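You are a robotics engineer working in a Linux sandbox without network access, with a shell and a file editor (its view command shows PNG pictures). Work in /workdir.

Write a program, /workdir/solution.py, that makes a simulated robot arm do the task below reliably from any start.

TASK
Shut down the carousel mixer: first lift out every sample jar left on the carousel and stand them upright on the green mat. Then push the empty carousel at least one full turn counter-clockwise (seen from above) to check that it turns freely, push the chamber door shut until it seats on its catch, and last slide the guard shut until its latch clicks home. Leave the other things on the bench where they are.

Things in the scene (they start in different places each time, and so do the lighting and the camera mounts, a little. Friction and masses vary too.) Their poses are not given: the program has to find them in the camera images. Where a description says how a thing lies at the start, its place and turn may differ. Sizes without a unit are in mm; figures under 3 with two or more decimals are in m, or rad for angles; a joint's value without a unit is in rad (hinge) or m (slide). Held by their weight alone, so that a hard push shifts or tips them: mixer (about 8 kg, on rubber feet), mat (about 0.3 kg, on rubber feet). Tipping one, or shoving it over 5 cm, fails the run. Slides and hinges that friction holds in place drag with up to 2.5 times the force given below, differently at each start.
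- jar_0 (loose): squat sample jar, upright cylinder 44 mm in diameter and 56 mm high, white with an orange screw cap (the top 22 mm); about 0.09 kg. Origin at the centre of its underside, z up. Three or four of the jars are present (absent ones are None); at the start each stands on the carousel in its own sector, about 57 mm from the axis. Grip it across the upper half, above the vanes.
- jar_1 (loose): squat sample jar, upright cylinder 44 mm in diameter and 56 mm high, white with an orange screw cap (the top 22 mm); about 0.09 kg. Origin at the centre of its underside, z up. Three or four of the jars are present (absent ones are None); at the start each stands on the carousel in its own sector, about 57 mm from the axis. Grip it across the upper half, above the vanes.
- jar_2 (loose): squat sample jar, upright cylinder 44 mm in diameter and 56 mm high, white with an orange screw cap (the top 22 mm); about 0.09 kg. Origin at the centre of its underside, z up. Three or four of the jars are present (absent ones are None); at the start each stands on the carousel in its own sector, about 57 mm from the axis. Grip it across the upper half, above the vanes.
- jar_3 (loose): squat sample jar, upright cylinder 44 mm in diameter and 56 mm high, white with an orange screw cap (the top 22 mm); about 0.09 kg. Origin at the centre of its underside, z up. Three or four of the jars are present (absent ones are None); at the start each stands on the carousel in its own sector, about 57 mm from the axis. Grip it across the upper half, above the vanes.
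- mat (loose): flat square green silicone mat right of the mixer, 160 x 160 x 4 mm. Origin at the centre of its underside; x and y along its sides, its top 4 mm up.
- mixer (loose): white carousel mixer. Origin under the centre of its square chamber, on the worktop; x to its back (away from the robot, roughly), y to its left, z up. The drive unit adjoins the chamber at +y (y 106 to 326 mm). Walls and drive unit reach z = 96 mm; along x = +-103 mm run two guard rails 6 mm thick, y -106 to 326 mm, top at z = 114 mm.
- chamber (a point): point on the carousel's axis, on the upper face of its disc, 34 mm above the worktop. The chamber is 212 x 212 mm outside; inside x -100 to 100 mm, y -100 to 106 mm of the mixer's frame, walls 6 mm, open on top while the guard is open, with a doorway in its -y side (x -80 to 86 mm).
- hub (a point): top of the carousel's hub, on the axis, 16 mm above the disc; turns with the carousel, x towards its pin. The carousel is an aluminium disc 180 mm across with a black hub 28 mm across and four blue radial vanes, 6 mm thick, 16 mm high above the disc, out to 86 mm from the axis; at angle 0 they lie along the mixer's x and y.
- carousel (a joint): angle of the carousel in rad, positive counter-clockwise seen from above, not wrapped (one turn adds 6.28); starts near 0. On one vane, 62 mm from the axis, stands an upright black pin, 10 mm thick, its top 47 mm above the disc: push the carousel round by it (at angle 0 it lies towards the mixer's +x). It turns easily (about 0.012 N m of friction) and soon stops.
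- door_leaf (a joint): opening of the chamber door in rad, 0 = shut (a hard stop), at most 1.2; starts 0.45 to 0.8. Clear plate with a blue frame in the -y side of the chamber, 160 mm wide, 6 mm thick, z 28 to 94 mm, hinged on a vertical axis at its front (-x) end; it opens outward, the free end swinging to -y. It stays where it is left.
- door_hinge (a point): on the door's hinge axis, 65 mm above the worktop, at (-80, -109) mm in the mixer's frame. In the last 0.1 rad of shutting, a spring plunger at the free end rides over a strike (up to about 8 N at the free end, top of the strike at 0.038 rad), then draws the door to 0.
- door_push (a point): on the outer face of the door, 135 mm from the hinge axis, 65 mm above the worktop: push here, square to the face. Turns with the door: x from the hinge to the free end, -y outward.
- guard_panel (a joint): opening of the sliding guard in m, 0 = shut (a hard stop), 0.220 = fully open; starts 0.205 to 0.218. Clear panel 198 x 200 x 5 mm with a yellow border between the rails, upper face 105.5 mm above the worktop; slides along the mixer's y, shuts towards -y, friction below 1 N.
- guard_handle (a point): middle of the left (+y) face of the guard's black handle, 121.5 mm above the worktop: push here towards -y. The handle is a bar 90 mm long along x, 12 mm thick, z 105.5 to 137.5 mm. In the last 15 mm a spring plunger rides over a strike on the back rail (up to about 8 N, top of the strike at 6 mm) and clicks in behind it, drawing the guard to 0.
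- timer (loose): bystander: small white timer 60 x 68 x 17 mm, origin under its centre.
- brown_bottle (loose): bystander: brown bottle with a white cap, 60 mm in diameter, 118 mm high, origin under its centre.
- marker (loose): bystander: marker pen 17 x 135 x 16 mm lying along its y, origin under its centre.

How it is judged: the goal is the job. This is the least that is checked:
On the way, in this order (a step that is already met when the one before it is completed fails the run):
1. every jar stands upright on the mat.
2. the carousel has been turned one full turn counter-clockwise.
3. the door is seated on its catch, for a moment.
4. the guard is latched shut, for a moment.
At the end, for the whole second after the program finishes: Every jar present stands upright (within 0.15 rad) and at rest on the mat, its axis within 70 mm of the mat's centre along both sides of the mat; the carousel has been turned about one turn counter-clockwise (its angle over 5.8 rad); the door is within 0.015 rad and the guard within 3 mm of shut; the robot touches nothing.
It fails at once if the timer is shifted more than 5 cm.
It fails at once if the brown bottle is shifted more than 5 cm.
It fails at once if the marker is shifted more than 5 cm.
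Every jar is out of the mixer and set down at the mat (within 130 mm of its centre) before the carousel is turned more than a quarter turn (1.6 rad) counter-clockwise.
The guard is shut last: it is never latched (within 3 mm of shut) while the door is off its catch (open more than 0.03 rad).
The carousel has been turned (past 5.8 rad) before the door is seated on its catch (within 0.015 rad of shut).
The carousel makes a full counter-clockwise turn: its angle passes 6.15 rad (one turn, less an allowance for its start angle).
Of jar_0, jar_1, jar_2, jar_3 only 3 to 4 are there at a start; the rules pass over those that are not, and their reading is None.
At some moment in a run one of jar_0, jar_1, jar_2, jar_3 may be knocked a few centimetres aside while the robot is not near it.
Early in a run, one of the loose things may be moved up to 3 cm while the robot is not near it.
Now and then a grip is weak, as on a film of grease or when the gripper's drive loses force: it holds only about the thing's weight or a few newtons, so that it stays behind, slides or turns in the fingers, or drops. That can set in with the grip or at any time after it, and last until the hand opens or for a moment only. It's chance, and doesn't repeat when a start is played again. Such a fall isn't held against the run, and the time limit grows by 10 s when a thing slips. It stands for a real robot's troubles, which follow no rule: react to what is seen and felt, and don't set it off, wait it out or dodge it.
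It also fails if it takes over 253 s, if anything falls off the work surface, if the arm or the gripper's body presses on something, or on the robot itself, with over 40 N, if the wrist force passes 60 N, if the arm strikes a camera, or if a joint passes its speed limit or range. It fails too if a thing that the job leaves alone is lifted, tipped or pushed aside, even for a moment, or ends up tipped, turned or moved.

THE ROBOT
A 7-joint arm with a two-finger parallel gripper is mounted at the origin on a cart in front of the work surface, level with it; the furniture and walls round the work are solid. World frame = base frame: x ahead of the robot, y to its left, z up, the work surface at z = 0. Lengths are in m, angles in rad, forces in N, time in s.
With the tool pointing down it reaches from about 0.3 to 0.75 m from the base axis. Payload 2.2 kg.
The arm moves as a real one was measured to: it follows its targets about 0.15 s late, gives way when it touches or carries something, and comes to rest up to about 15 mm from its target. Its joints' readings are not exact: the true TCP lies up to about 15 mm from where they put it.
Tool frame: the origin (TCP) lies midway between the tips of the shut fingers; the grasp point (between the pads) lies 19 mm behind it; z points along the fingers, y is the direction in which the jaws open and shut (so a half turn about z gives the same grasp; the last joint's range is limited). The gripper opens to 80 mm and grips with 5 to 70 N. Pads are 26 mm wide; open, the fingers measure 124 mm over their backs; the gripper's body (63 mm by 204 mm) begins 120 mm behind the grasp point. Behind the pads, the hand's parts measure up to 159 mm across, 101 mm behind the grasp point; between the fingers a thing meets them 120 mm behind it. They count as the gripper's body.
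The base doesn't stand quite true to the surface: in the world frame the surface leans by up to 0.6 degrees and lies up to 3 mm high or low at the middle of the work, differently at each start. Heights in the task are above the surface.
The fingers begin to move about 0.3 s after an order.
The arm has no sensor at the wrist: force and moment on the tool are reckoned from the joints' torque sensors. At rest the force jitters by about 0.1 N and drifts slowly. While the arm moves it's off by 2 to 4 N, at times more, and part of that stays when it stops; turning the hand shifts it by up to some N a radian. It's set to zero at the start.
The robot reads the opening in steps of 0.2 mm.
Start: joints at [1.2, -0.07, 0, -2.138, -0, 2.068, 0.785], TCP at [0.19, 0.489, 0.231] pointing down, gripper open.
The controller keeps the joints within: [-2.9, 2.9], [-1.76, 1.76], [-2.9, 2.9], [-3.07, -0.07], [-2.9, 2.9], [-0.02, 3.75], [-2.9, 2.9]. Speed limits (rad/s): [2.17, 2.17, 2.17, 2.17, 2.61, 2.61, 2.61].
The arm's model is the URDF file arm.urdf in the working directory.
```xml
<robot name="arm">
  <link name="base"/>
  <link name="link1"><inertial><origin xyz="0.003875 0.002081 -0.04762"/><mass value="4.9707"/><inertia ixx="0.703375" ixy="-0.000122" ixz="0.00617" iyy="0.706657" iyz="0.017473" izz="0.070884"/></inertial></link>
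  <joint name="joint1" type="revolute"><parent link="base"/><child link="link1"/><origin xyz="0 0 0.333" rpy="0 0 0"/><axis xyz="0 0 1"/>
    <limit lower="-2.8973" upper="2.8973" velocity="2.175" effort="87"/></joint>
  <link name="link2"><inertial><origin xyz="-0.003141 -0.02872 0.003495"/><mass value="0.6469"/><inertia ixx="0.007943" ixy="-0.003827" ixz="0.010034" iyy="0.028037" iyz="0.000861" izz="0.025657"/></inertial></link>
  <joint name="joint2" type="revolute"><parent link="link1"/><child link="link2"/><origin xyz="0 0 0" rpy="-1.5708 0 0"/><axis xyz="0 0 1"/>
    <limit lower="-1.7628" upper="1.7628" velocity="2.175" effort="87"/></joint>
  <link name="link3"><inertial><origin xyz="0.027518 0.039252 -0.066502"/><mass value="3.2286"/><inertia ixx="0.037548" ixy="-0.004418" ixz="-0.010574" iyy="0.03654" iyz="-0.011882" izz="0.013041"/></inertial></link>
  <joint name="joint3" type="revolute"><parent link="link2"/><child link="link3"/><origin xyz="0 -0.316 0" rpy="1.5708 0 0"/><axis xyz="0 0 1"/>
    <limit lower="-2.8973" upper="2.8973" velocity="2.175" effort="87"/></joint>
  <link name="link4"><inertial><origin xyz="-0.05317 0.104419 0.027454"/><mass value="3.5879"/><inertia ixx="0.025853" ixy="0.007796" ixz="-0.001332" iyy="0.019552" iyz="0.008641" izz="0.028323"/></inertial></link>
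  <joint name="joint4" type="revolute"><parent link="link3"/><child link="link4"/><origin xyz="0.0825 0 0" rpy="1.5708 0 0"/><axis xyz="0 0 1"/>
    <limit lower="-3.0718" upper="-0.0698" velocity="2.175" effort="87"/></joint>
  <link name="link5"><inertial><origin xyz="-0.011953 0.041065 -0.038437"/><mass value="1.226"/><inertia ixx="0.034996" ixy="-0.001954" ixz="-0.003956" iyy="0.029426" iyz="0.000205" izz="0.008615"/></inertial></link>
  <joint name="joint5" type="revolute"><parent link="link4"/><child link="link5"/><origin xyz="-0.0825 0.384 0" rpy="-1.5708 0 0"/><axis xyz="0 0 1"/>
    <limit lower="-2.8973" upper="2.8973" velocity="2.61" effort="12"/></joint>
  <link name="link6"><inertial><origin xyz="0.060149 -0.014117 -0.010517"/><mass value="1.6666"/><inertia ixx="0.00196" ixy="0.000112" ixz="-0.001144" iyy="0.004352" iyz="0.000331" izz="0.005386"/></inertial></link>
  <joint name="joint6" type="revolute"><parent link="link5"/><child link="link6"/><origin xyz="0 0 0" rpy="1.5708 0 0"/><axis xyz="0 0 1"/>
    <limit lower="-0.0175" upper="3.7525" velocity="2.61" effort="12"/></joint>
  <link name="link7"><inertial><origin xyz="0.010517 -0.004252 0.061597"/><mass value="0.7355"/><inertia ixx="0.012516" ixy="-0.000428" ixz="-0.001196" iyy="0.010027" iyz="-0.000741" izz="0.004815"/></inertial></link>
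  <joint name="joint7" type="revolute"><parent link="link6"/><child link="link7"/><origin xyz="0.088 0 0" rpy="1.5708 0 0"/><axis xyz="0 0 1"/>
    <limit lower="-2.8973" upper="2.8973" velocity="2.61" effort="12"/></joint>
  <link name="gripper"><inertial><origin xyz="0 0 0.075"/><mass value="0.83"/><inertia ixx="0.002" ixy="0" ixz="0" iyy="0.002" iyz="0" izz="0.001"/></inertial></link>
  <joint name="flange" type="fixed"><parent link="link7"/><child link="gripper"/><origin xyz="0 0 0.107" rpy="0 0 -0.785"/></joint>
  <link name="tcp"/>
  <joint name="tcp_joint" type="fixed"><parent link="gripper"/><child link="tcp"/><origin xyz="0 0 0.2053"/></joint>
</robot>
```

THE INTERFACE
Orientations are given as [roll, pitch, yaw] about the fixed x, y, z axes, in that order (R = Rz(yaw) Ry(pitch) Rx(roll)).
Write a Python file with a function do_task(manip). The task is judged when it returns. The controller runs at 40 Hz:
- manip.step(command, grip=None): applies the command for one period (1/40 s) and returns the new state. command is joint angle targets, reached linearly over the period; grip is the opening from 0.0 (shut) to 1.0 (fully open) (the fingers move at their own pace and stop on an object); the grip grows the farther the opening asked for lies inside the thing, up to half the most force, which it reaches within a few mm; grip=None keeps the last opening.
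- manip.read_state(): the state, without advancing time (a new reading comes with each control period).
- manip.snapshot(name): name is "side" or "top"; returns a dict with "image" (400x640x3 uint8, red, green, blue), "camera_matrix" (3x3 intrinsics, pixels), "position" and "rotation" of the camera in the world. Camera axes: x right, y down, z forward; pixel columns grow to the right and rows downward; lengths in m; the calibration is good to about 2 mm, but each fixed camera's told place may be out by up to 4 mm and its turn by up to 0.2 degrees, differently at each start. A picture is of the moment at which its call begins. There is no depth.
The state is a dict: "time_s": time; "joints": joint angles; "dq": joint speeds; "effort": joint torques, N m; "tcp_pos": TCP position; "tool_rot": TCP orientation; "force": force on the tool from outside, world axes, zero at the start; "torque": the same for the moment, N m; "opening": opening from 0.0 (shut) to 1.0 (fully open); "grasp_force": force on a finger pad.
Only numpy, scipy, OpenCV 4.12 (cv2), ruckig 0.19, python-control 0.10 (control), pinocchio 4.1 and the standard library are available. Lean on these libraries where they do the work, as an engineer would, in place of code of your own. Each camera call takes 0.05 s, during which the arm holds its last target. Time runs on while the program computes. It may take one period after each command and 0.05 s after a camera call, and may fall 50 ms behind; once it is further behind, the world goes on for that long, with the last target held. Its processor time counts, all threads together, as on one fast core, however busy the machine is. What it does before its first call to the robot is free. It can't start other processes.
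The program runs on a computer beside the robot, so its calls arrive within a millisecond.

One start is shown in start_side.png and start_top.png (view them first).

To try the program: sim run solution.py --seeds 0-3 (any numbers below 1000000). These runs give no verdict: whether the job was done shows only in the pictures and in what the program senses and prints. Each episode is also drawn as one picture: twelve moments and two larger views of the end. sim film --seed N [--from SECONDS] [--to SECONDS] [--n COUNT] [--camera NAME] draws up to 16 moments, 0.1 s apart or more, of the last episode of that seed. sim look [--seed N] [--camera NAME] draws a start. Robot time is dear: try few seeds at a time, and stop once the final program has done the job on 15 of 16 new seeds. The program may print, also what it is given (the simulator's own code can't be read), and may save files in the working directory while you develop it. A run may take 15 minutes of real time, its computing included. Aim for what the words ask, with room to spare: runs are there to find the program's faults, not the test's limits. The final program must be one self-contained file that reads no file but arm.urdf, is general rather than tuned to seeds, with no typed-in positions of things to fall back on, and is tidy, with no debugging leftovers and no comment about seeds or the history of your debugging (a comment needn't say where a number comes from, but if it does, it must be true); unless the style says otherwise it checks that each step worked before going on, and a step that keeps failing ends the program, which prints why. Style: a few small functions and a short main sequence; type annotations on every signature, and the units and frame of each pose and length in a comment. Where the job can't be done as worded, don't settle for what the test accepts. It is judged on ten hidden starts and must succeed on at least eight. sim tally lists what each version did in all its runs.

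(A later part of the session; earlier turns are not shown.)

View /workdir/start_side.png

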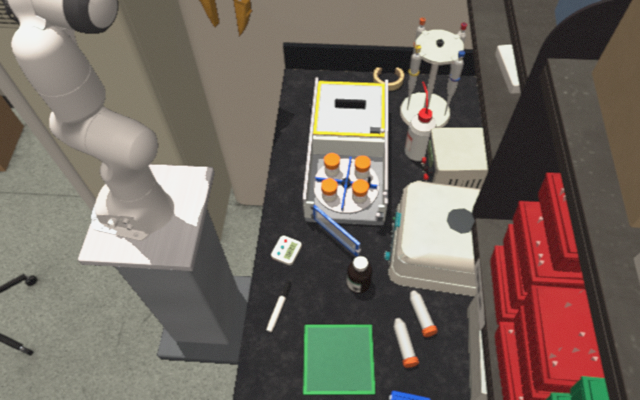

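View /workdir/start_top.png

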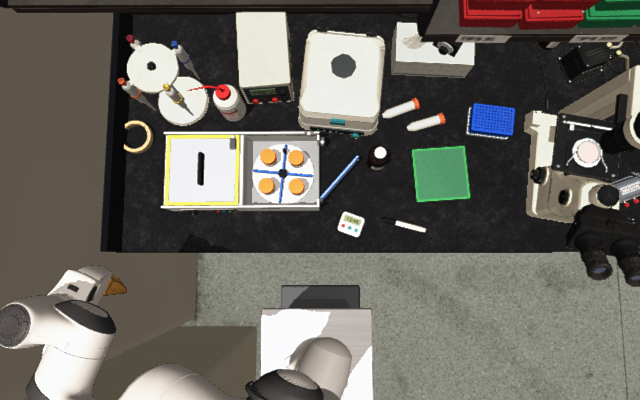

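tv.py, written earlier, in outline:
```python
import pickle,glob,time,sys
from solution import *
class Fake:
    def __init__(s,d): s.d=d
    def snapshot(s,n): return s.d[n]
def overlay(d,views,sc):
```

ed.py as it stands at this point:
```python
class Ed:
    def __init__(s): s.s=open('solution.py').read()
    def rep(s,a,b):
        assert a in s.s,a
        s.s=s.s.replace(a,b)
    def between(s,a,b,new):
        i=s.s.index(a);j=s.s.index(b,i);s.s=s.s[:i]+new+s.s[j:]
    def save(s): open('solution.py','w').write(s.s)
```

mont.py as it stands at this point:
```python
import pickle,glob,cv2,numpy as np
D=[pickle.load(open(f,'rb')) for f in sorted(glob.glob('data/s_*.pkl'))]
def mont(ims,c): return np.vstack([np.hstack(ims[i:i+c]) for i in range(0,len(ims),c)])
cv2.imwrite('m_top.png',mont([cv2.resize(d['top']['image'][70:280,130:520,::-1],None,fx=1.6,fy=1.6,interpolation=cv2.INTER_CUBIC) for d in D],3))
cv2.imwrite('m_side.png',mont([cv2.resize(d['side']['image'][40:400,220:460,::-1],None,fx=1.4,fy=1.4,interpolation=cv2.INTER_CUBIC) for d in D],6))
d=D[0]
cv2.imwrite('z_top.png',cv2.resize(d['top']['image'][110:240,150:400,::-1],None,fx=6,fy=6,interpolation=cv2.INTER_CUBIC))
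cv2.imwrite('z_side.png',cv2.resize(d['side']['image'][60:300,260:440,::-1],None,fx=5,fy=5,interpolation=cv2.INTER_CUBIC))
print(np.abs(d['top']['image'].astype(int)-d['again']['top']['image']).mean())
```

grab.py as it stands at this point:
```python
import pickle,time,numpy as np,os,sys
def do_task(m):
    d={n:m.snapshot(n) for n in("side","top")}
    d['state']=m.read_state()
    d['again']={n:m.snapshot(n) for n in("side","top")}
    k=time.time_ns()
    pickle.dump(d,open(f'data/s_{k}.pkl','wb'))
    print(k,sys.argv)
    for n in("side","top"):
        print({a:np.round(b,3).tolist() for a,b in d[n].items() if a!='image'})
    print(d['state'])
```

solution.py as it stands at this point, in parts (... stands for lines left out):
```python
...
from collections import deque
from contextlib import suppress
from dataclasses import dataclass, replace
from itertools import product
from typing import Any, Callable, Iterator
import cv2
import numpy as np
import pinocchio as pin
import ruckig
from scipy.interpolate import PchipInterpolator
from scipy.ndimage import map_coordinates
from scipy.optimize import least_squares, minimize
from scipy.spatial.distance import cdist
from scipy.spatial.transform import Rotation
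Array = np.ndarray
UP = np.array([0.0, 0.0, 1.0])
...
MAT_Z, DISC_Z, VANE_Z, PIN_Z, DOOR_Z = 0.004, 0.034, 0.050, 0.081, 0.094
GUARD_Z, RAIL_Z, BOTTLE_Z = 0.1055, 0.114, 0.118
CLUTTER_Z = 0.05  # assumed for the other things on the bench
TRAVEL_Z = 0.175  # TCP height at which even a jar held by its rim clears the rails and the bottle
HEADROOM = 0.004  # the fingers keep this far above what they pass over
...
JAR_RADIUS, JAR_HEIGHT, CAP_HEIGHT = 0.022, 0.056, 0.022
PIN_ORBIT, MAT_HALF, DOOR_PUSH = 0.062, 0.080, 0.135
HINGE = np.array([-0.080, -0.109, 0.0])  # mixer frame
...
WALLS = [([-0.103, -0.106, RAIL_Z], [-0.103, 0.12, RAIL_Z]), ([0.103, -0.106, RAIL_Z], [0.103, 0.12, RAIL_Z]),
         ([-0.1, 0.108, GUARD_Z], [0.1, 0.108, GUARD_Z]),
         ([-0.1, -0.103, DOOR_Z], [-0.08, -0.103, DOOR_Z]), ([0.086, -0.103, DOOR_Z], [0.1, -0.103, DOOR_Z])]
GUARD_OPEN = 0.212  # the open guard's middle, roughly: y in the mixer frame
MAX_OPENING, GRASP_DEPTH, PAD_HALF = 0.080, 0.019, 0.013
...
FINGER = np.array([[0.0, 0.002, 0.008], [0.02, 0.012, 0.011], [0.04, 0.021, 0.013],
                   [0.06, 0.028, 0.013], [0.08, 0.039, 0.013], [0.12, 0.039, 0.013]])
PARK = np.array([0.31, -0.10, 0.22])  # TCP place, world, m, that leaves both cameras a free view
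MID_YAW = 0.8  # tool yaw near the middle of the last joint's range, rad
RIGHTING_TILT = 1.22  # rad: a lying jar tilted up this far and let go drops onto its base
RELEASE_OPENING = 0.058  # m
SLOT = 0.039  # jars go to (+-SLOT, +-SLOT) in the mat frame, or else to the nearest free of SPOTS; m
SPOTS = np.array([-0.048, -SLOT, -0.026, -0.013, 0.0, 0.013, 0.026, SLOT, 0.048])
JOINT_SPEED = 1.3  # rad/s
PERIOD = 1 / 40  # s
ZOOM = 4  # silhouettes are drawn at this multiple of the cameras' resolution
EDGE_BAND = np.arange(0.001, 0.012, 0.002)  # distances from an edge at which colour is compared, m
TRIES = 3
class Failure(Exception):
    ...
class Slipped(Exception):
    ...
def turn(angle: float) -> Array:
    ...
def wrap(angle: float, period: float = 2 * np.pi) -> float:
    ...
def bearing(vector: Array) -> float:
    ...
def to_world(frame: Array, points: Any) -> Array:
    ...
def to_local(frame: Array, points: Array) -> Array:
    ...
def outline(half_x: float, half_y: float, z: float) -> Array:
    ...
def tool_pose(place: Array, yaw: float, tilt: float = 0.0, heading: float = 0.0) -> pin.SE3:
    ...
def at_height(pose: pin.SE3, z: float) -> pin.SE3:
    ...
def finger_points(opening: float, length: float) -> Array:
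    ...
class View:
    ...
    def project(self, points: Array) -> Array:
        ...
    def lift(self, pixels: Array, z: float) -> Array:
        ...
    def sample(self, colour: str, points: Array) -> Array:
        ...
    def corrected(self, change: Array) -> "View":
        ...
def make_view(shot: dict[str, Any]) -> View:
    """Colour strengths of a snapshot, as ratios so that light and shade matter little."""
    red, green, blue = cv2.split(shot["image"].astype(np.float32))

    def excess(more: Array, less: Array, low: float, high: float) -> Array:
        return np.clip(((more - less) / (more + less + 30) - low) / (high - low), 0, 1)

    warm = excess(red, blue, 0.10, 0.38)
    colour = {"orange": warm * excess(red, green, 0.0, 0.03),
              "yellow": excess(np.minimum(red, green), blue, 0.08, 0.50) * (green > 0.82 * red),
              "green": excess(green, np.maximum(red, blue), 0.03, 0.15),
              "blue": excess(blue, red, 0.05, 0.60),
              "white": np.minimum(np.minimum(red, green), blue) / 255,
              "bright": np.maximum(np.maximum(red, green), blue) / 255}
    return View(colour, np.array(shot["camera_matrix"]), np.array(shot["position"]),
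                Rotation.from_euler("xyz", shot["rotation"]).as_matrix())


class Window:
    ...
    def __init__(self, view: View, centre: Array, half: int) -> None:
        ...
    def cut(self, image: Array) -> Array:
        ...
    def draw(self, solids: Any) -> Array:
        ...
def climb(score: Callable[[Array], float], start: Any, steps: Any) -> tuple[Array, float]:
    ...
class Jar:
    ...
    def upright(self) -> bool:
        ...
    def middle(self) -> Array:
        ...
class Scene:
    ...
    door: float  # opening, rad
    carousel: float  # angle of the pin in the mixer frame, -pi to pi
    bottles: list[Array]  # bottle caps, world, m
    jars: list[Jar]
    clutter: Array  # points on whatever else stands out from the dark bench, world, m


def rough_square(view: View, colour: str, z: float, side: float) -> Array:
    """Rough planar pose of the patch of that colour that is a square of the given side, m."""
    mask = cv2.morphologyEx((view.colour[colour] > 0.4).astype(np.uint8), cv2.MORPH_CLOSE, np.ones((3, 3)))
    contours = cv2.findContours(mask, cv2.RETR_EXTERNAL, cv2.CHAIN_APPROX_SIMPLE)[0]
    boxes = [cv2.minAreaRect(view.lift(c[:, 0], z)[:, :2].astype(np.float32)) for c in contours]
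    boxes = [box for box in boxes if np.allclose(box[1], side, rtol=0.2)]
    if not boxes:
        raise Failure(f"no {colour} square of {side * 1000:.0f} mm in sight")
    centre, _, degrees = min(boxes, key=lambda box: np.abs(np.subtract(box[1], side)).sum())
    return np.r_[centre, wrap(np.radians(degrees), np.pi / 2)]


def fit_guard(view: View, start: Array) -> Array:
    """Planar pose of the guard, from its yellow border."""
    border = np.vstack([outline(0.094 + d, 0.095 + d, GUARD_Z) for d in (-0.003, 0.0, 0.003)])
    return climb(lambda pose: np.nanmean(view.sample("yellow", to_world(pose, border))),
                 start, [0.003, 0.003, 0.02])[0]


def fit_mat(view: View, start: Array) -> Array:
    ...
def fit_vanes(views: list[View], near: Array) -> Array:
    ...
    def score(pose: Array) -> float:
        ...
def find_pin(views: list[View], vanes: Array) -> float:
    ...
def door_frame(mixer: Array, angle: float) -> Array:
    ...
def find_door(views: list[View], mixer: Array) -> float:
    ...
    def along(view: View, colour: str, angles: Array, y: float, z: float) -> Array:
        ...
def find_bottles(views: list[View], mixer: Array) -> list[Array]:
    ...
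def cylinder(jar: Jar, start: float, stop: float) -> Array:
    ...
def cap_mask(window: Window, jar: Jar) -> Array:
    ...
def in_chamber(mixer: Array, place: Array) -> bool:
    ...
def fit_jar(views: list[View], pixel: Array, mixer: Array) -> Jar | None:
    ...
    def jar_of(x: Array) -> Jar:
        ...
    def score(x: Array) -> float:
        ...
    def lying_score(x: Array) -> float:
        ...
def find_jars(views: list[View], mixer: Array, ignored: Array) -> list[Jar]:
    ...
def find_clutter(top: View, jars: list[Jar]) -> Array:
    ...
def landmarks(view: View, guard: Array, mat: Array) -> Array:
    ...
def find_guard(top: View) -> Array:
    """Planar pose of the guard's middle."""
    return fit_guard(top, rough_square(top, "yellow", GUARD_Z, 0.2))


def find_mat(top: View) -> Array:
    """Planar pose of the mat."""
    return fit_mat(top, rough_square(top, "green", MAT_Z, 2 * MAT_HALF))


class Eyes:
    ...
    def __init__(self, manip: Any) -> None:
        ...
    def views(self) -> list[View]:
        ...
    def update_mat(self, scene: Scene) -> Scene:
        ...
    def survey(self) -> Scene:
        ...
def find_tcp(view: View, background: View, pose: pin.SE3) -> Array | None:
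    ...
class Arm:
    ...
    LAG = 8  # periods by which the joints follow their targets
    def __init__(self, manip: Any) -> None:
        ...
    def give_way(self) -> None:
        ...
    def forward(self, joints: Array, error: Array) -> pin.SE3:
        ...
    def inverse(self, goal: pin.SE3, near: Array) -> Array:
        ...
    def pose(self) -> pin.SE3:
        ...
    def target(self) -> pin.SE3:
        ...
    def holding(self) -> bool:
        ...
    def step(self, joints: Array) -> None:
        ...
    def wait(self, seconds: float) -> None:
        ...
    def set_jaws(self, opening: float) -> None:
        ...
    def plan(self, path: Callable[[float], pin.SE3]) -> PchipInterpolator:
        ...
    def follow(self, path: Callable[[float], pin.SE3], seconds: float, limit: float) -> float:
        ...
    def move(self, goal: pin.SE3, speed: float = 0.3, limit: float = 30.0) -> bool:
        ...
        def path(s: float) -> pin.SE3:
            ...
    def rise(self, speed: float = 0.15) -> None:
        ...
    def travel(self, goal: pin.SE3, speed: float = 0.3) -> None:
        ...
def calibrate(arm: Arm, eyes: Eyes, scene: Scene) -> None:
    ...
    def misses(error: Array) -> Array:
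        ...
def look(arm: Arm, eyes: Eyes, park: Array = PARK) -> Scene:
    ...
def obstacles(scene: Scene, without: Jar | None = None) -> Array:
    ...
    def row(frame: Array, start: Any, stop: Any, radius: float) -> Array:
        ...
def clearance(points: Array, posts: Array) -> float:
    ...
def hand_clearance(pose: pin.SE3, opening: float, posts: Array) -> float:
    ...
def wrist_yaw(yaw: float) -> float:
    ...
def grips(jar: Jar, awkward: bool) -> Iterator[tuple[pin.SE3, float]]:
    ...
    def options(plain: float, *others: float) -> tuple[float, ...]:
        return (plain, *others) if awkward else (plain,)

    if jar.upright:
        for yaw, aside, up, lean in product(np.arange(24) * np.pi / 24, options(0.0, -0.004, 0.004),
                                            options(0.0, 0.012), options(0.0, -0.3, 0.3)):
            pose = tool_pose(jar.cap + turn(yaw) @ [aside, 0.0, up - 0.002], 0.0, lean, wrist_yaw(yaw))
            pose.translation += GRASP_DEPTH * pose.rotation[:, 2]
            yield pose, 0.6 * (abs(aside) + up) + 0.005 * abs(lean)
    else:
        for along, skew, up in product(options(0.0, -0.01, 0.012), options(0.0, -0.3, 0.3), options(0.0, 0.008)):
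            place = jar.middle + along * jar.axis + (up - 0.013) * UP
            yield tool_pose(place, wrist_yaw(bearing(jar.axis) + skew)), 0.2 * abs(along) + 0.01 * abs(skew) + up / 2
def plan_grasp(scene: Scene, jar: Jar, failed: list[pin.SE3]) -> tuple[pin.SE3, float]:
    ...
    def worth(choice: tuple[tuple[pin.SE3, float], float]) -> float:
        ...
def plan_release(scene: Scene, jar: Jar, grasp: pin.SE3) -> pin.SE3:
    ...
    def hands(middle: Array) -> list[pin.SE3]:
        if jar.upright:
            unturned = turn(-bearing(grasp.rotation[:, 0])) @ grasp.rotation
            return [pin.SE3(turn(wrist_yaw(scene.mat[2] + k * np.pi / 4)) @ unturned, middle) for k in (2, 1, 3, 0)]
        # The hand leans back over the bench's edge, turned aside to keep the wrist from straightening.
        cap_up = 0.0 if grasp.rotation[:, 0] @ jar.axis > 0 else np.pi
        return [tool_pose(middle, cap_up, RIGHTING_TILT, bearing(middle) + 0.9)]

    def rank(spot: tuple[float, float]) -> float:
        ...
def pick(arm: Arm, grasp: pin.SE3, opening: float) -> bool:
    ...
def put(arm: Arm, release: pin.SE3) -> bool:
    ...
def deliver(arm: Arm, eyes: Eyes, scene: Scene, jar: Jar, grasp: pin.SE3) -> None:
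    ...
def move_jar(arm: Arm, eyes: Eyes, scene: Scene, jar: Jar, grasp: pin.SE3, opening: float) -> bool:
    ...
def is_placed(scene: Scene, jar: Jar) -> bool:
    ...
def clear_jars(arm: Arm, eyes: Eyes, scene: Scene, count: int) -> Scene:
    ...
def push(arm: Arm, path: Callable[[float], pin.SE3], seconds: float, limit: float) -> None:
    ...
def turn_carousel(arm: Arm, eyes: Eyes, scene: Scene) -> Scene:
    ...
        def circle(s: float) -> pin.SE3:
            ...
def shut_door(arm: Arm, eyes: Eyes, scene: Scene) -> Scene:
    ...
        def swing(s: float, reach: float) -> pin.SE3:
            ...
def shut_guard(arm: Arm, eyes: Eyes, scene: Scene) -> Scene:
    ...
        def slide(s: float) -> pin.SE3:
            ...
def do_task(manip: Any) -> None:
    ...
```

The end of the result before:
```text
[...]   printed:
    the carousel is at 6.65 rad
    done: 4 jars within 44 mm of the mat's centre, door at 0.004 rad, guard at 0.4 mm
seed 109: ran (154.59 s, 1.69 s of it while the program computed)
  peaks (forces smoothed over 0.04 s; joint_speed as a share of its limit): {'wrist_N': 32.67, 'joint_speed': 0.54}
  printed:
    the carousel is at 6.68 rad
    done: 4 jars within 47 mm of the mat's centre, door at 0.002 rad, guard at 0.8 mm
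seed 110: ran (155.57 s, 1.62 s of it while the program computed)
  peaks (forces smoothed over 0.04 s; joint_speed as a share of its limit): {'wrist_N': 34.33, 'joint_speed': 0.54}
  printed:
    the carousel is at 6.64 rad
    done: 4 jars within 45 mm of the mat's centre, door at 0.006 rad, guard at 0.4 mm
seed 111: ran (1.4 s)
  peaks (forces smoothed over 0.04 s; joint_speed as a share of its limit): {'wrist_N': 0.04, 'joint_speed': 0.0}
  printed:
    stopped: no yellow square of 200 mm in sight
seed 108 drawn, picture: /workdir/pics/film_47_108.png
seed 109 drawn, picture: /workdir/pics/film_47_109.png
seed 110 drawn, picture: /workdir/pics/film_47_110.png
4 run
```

```bash
cd /workdir; mkdir -p old; sed -i "s/^    print(k,sys.argv)/    print(k);return/" grab.py; sim run grab.py --seeds 111 | tail -3; python - <<'E'
from tv import *
d=pickle.load(open(sorted(glob.glob('data/s_*.pkl'))[-1],'rb'));v=make_view(d['top'])
c=lambda x:cv2.resize(x[110:240,130:400],None,fx=3.5,fy=3.5,interpolation=cv2.INTER_NEAREST)
cv2.imwrite('a.png',np.hstack([c(d['top']['image'][...,::-1]),c((np.dstack([v.colour['yellow']>.4,v.colour['yellow'],v.colour['orange']])*255).astype('u1'))]))
print(d['top']['image'][170,150:185])
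E
sim film --seed 100 --from 8 --to 34 --n 16 --camera side
```

View /workdir/a.png

View /workdir/pics/part_6_100.png

```text
  printed:
    1799223137084556178
1 run
[[ 35  33  34]
 [ 27  26  26]
 [ 26  26  26]
 [ 24  24  23]
 [ 26  25  24]
 [ 25  24  23]
 [ 27  26  26]
 [ 27  26  26]
 [ 26  25  25]
 [ 22  22  21]
 [ 17  18  18]
 [ 37  34  32]
 [140 127 117]
 [222 203 186]
 [225 207 190]
 [223 206 189]
 [220 203 188]
 [196 177 151]
 [204 165  79]
 [208 165  57]
 [209 166  62]
 [226 199 136]
 [246 240 233]
 [248 242 236]
 [247 241 234]
 [248 241 234]
 [247 240 233]
 [247 241 234]
 [248 241 234]
 [247 241 234]
 [247 241 234]
 [248 242 234]
 [247 241 234]
 [247 241 233]
 [248 241 234]]
picture: /workdir/pics/part_6_100.png
```

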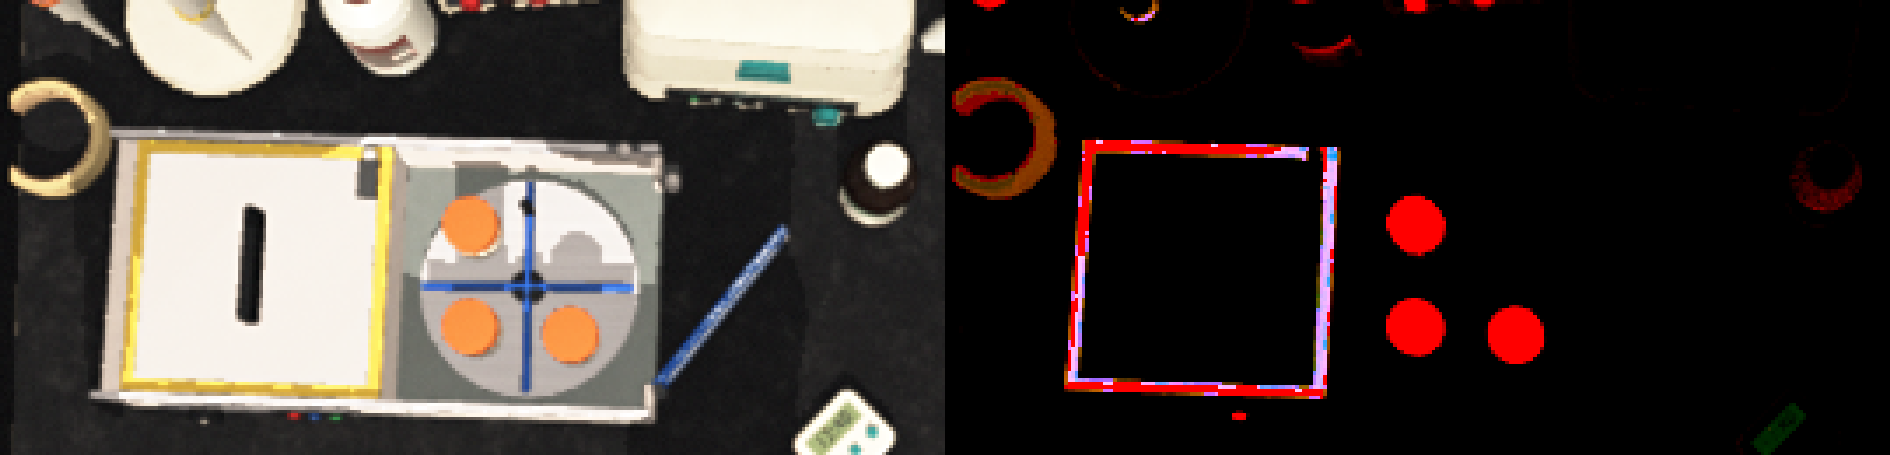

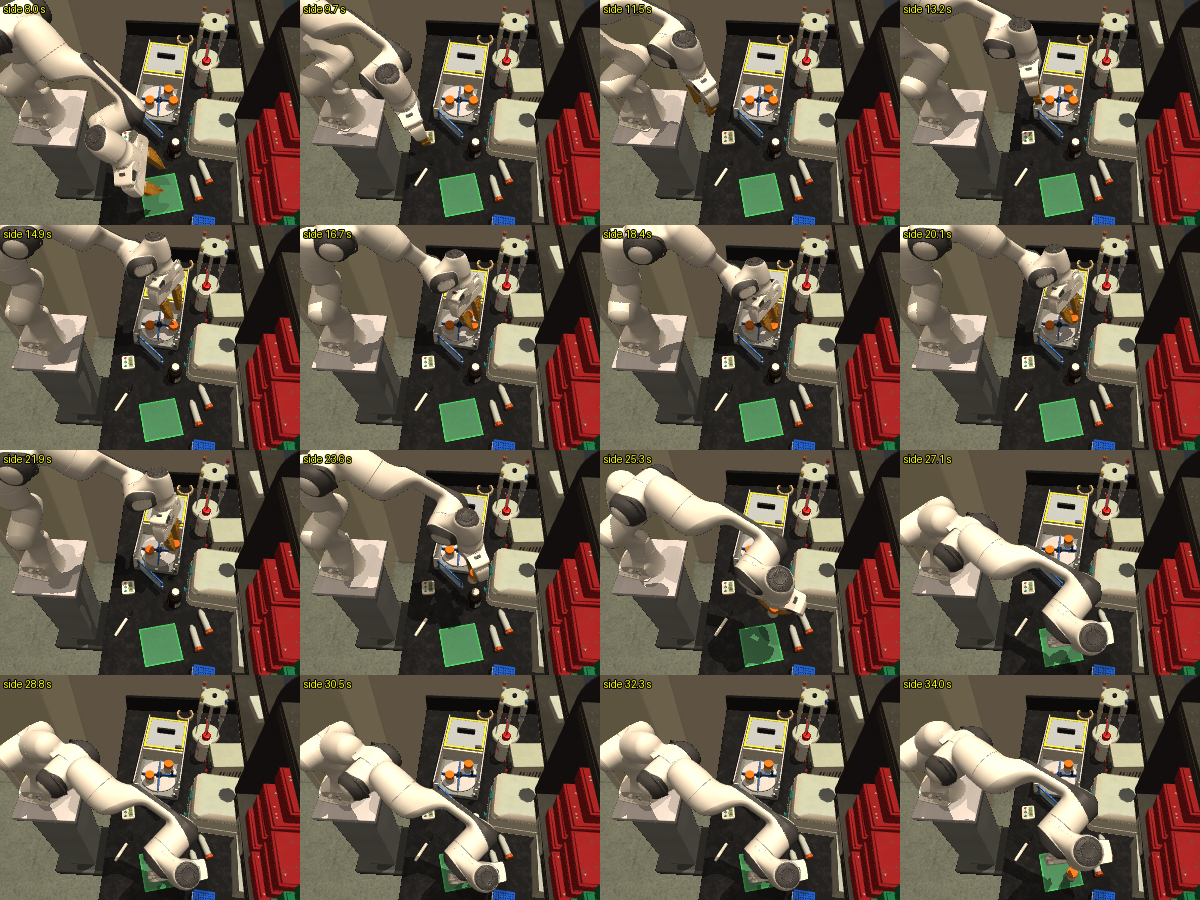

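```bash
cd /workdir; cp solution.py old/v1.py; python - <<'E'
from ed import Ed
e=Ed()
e.rep(''' * (green > 0.82 * red),''',''',''')
e.rep('''    warm = excess(red, blue, 0.10, 0.38)
    colour = {"orange": warm * excess(red, green, 0.0, 0.03),
              "yellow": excess(np.minimum(red, green), blue, 0.08, 0.50),
''','''    yellow = excess(np.minimum(red, green), blue, 0.08, 0.50)
    colour = {"orange": excess(red, blue, 0.10, 0.38) * excess(red, green, 0.0, 0.03),
              "yellow": cv2.morphologyEx(yellow, cv2.MORPH_TOPHAT, np.ones((7, 7))),  # thin lines only
''')
e.between('def rough_square','def fit_guard','''def rough_square(view: View, colour: str, z: float, half: float, band: float) -> Array:
    """Rough planar pose of a square at height z, coloured over `band` m inward from its edges at +-`half` m."""
    cell = 0.004  # m
    xs, ys = np.arange(0.2, 0.9, cell), np.arange(-0.7, 0.7, cell)  # the arm's reach ahead, world
    ground = np.stack(np.meshgrid(xs, ys, [z], indexing="ij"), axis=-1).reshape(-1, 3)
    plan = np.nan_to_num(view.sample(colour, ground)).reshape(len(xs), len(ys)).astype(np.float32)
    size = int(1.45 * half / cell)
    offsets = np.moveaxis(np.mgrid[-size:size + 1, -size:size + 1], 0, -1) * cell
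    matches = []
    for yaw in np.arange(-np.pi / 4, np.pi / 4, 0.04):
        inward = half - np.abs(offsets @ turn(yaw)[:2, :2]).max(axis=-1)
        template = ((inward > 0) & (inward < band)).astype(np.float32)
        _, best, _, (j, i) = cv2.minMaxLoc(cv2.matchTemplate(plan, template - template.mean(), cv2.TM_CCORR))
        matches.append((best / template.var() / template.size, xs[i + size], ys[j + size], yaw))
    if max(matches)[0] < 0.2:
        raise Failure(f"no {colour} square of {2000 * half:.0f} mm is in sight")
    return np.array(max(matches)[1:])


''')
e.rep('"yellow", GUARD_Z, 0.2)','"yellow", GUARD_Z, 0.1, 0.011)')
e.rep('"green", MAT_Z, 2 * MAT_HALF)','"green", MAT_Z, MAT_HALF, 2 * MAT_HALF)')
e.between('            unturned = turn','        # The hand leans back','''            yaws = [wrist_yaw(scene.mat[2] + k * np.pi / 4) for k in (2, 1, 3, 0)]
            turned = [turn(yaw - bearing(grasp.rotation[:, 0])) @ grasp.rotation for yaw in yaws + [yaws[0] - np.pi]]
            # A leaning hand must lean towards the robot, not out over the things beyond the mat.
            return [pin.SE3(rotation, middle) for rotation in turned if rotation[:2, 2] @ middle[:2] > -0.01]
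''')
e.rep('''            turned = [turn(yaw - bearing(grasp.rotation[:, 0])) @ grasp.rotation for yaw in yaws + [yaws[0] - np.pi]]
''','''            yaws.append(yaws[0] - np.pi)
            turned = [turn(yaw - bearing(grasp.rotation[:, 0])) @ grasp.rotation for yaw in yaws]
''')
e.rep('''            yield tool_pose(place, wrist_yaw(bearing(jar.axis) + skew)), 0.2 * abs(along) + 0.01 * abs(skew) + up / 2''','''            pose = tool_pose(place, wrist_yaw(bearing(jar.axis) + skew))
            yield pose, 0.2 * abs(along) + 0.01 * abs(skew) + 0.5 * up''')
e.save()
E
sim run grab.py --seeds 200-235 | grep -c ran
cat > tv3.py <<'E'
from tv import *
import solution
ims=[]
for i,f in enumerate(sorted(glob.glob('data/s_*.pkl'))):
    d=pickle.load(open(f,'rb'))
    try:
        e=Eyes(Fake(d));t=time.process_time();sc=e.survey();t=time.process_time()-t
        e.manip.d=d['again'];s2=e.survey()
        gaps=[]
        for j in sc.jars:
            g,o=plan_grasp(sc,j,[]);gaps.append('%.0f%s'%(1e3*hand_clearance(g,o,obstacles(sc,j)),'L'*bool(g.rotation[2,2]>-.99)));plan_release(sc,j,g)
        print(i,'%.2f'%t,'side%.0f'%(1e3*abs(e.side_change).max()),sc.mixer.round(2),sc.mat.round(2),'g%.0f d%.2f c%.2f'%(sc.guard*1e3,sc.door,sc.carousel),'bot',len(sc.bottles),[round(np.hypot(*(j.cap[:2]-sc.mixer[:2]))*1e3) if j.upright else 'LY' for j in sc.jars],gaps,'rep %.1f'%(1e3*abs(s2.mixer-sc.mixer)[:2].max()))
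        ims.append(cv2.resize(overlay(d,e.views(),sc)[:,:1080],None,fx=.37,fy=.37,interpolation=cv2.INTER_AREA))
    except Failure as x: print(i,'FAIL',x)
ims=ims[12:];ims+=[ims[0]*0]*(-len(ims)%5)
cv2.imwrite('a.png',np.vstack([np.hstack(ims[i:i+5]) for i in range(0,len(ims),5)]))
E
python tv3.py
```

View /workdir/a.png

```text
36
0 0.85 side3 [ 0.52  0.13 -0.12] [ 0.55 -0.3   0.15] g214 d0.78 c0.06 bot 1 [57, 57, 61, 61] ['10', '11', '12', '11'] rep 0.0
1 0.66 side5 [ 0.52  0.04 -0.1 ] [ 0.53 -0.4   0.03] g207 d0.71 c0.02 bot 1 [60, 59, 60] ['16', '11', '12'] rep 0.0
2 0.82 side3 [ 0.52  0.11 -0.  ] [ 0.54 -0.31 -0.04] g211 d0.61 c-0.08 bot 1 [54, 56, 62] ['12', '11', '12'] rep 0.0
3 0.96 side6 [0.51 0.13 0.07] [ 0.53 -0.35  0.12] g215 d0.61 c-0.04 bot 1 [56, 58, 57] ['10', '8', '33'] rep 0.0
4 0.79 side5 [ 0.52  0.1  -0.11] [ 0.51 -0.33  0.2 ] g215 d0.59 c0.02 bot 1 [56, 60, 55] ['11', '11', '14'] rep 0.0
5 0.81 side3 [ 0.55  0.14 -0.04] [ 0.56 -0.29 -0.22] g214 d0.68 c0.10 bot 1 [53, 57, 57, 56] ['12', '9', '8', '9'] rep 0.0
6 0.85 side6 [ 0.52  0.08 -0.07] [ 0.51 -0.41  0.07] g209 d0.60 c-0.09 bot 1 [53, 55, 59] ['13', '11', '31'] rep 0.0
7 0.77 side4 [ 0.51  0.13 -0.07] [ 0.54 -0.34 -0.1 ] g205 d0.78 c-0.04 bot 1 [54, 57, 57, 60] ['11', '15', '14', '12'] rep 0.0
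8 0.80 side3 [0.51 0.15 0.04] [ 0.53 -0.35 -0.13] g210 d0.60 c0.07 bot 2 [54, 54, 56, 59] ['11', '12', '12', '14'] rep 0.0
9 0.76 side4 [0.51 0.06 0.03] [ 0.53 -0.4  -0.  ] g216 d0.78 c0.05 bot 1 [58, 54, 52, 57] ['7', '12', '13', '12'] rep 0.0
10 0.78 side4 [ 0.51  0.14 -0.11] [ 0.52 -0.29 -0.06] g204 d0.77 c-0.07 bot 1 [58, 58, 57, 54] ['13', '12', '9', '13'] rep 0.0
11 0.72 side5 [ 0.53  0.13 -0.09] [ 0.55 -0.31  0.17] g214 d0.52 c0.00 bot 1 [57, 60, 52] ['10', '9', '13'] rep 0.0
12 0.84 side3 [ 0.52  0.13 -0.06] [ 0.54 -0.3  -0.02] g205 d0.64 c0.02 bot 1 [55, 58, 61] ['11', '12', '9'] rep 0.0
13 0.85 side9 [ 0.51  0.1  -0.08] [ 0.52 -0.39 -0.07] g212 d0.66 c0.01 bot 1 [53, 59, 59, 58] ['12', '13', '9', '11'] rep 0.0
14 0.89 side5 [ 0.51  0.1  -0.07] [ 0.52 -0.33 -0.15] g213 d0.78 c-0.04 bot 1 [56, 56, 59] ['10', '35', '11'] rep 0.0
15 0.81 side2 [ 0.52  0.13 -0.02] [ 0.52 -0.31  0.21] g214 d0.64 c-0.05 bot 1 [59, 54, 56, 55] ['11', '11', '11', '11'] rep 0.0
16 0.76 side7 [ 0.52  0.07 -0.  ] [ 0.53 -0.37 -0.  ] g205 d0.65 c0.03 bot 1 [58, 56, 55, 56] ['12', '11', '12', '9'] rep 0.0
17 0.73 side4 [ 0.52  0.1  -0.07] [ 0.53 -0.35 -0.03] g205 d0.55 c-0.10 bot 1 [52, 59, 59] ['13', '10', '31'] rep 0.1
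18 0.78 side2 [ 0.51  0.08 -0.08] [ 0.51 -0.36  0.2 ] g211 d0.51 c-0.02 bot 1 [57, 55, 57] ['13', '12', '13'] rep 0.0
19 0.75 side4 [ 0.54  0.11 -0.05] [ 0.56 -0.33  0.15] g215 d0.51 c0.08 bot 1 [61, 58, 58, 56] ['10', '13', '12', '17'] rep 0.0
20 0.77 side3 [ 0.52  0.08 -0.  ] [ 0.54 -0.36 -0.02] g216 d0.63 c0.07 bot 1 [59, 58, 55] ['13', '12', '10'] rep 0.1
21 0.69 side8 [ 0.53  0.11 -0.01] [ 0.55 -0.36  0.05] g216 d0.73 c0.08 bot 1 [58, 57, 57, 59] ['11', '12', '10', '13'] rep 0.0
22 0.92 side3 [ 0.52  0.12 -0.12] [ 0.55 -0.36  0.17] g214 d0.71 c-0.07 bot 1 [59, 59, 57, 57] ['12', '12', '10', '10'] rep 0.0
23 0.78 side6 [0.52 0.11 0.01] [ 0.53 -0.35 -0.1 ] g210 d0.66 c-0.10 bot 1 [62, 57, 61, 60] ['10', '11', '10', '12'] rep 0.0
24 0.85 side3 [0.5  0.08 0.01] [ 0.53 -0.39  0.09] g216 d0.81 c-0.03 bot 1 [61, 57, 55, 55] ['11', '15', '10', '13'] rep 0.0
25 0.90 side2 [0.53 0.13 0.03] [ 0.55 -0.32  0.16] g218 d0.53 c-0.06 bot 1 [56, 57, 56] ['11', '18', '13'] rep 0.1
26 0.91 side4 [ 0.51  0.14 -0.04] [ 0.51 -0.34  0.25] g216 d0.77 c-0.02 bot 1 [57, 58, 56] ['10', '10', '37'] rep 0.0
27 0.89 side5 [0.51 0.1  0.05] [ 0.52 -0.3  -0.09] g210 d0.48 c0.00 bot 1 [58, 56, 55, 54] ['12', '12', '13', '12'] rep 0.0
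28 0.87 side4 [0.51 0.1  0.06] [ 0.52 -0.35  0.14] g218 d0.76 c-0.01 bot 1 [57, 57, 54] ['13', '12', '9'] rep 0.0
29 0.68 side6 [0.53 0.13 0.01] [ 0.54 -0.32  0.22] g213 d0.78 c-0.04 bot 1 [56, 59, 60] ['11', '12', '11'] rep 0.0
30 0.84 side4 [0.5  0.14 0.  ] [ 0.51 -0.35 -0.07] g213 d0.79 c0.03 bot 1 [55, 59, 58, 55] ['12', '11', '10', '15'] rep 0.1
31 0.80 side3 [0.52 0.11 0.01] [ 0.51 -0.34  0.17] g208 d0.55 c-0.07 bot 1 [57, 60, 62, 56] ['10', '11', '10', '11'] rep 0.0
32 0.70 side5 [0.49 0.1  0.08] [ 0.5  -0.32 -0.01] g204 d0.74 c-0.05 bot 1 [55, 53, 56] ['35', '13', '12'] rep 0.0
33 0.69 side5 [0.52 0.05 0.06] [ 0.55 -0.36 -0.1 ] g212 d0.72 c-0.04 bot 1 [59, 55, 57, 57] ['12', '13', '9', '13'] rep 0.0
34 0.73 side4 [0.52 0.08 0.01] [ 0.53 -0.37 -0.1 ] g208 d0.77 c-0.04 bot 1 [54, 58, 53] ['12', '9', '13'] rep 0.0
35 0.78 side3 [0.5  0.15 0.05] [ 0.53 -0.31 -0.04] g211 d0.48 c0.08 bot 1 [54, 55, 57, 58] ['12', '11', '11', '10'] rep 0.0
36 0.78 side2 [ 0.53  0.09 -0.06] [ 0.54 -0.36 -0.24] g210 d0.56 c0.03 bot 1 [62, 56, 59] ['9', '19', '31'] rep 0.0
37 0.77 side3 [0.52 0.11 0.05] [ 0.53 -0.34  0.18] g213 d0.60 c0.08 bot 1 [55, 60, 55, 57] ['11', '10', '10', '10'] rep 0.0
38 0.77 side6 [ 0.51  0.1  -0.1 ] [ 0.55 -0.34 -0.13] g207 d0.68 c0.06 bot 1 [55, 60, 58, 55] ['12', '11', '10', '16'] rep 0.1
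39 0.70 side3 [ 0.51  0.12 -0.05] [ 0.55 -0.35 -0.06] g205 d0.59 c0.07 bot 1 [58, 59, 62] ['10', '13', '13'] rep 0.0
40 0.83 side4 [0.52 0.07 0.05] [ 0.51 -0.38 -0.04] g211 d0.50 c0.02 bot 1 [55, 58, 62, 59] ['10', '13', '11', '12'] rep 0.0
41 0.71 side6 [ 0.53  0.14 -0.06] [ 0.53 -0.35 -0.02] g214 d0.63 c0.02 bot 1 [55, 61, 53, 56] ['11', '11', '11', '13'] rep 0.0
42 0.76 side3 [ 0.52  0.08 -0.07] [ 0.55 -0.39  0.03] g210 d0.57 c0.05 bot 1 [57, 53, 60, 57] ['12', '14', '11', '10'] rep 0.0
43 0.81 side5 [ 0.52  0.11 -0.04] [ 0.52 -0.36 -0.04] g213 d0.63 c0.01 bot 1 [56, 58, 53, 55] ['10', '9', '12', '13'] rep 0.0
44 0.87 side1 [0.51 0.08 0.08] [ 0.56 -0.38 -0.09] g217 d0.80 c-0.02 bot 2 [55, 55, 55] ['21', '11', '13'] rep 0.0
45 0.71 side2 [ 0.51  0.13 -0.07] [ 0.52 -0.33 -0.12] g208 d0.55 c-0.03 bot 1 [53, 58, 57] ['12', '10', '9'] rep 0.0
46 0.71 side10 [ 0.53  0.11 -0.03] [ 0.56 -0.36  0.19] g205 d0.72 c-0.07 bot 1 [55, 61, 61, 53] ['12', '11', '11', '14'] rep 0.0
47 0.74 side3 [ 0.53  0.08 -0.06] [ 0.53 -0.37  0.25] g216 d0.76 c-0.00 bot 1 [57, 54, 52] ['9', '36', '12'] rep 0.0
48 0.81 side3 [ 0.53  0.04 -0.1 ] [ 0.55 -0.38  0.1 ] g217 d0.59 c0.08 bot 1 [56, 58, 58] ['11', '12', '20'] rep 0.0
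```

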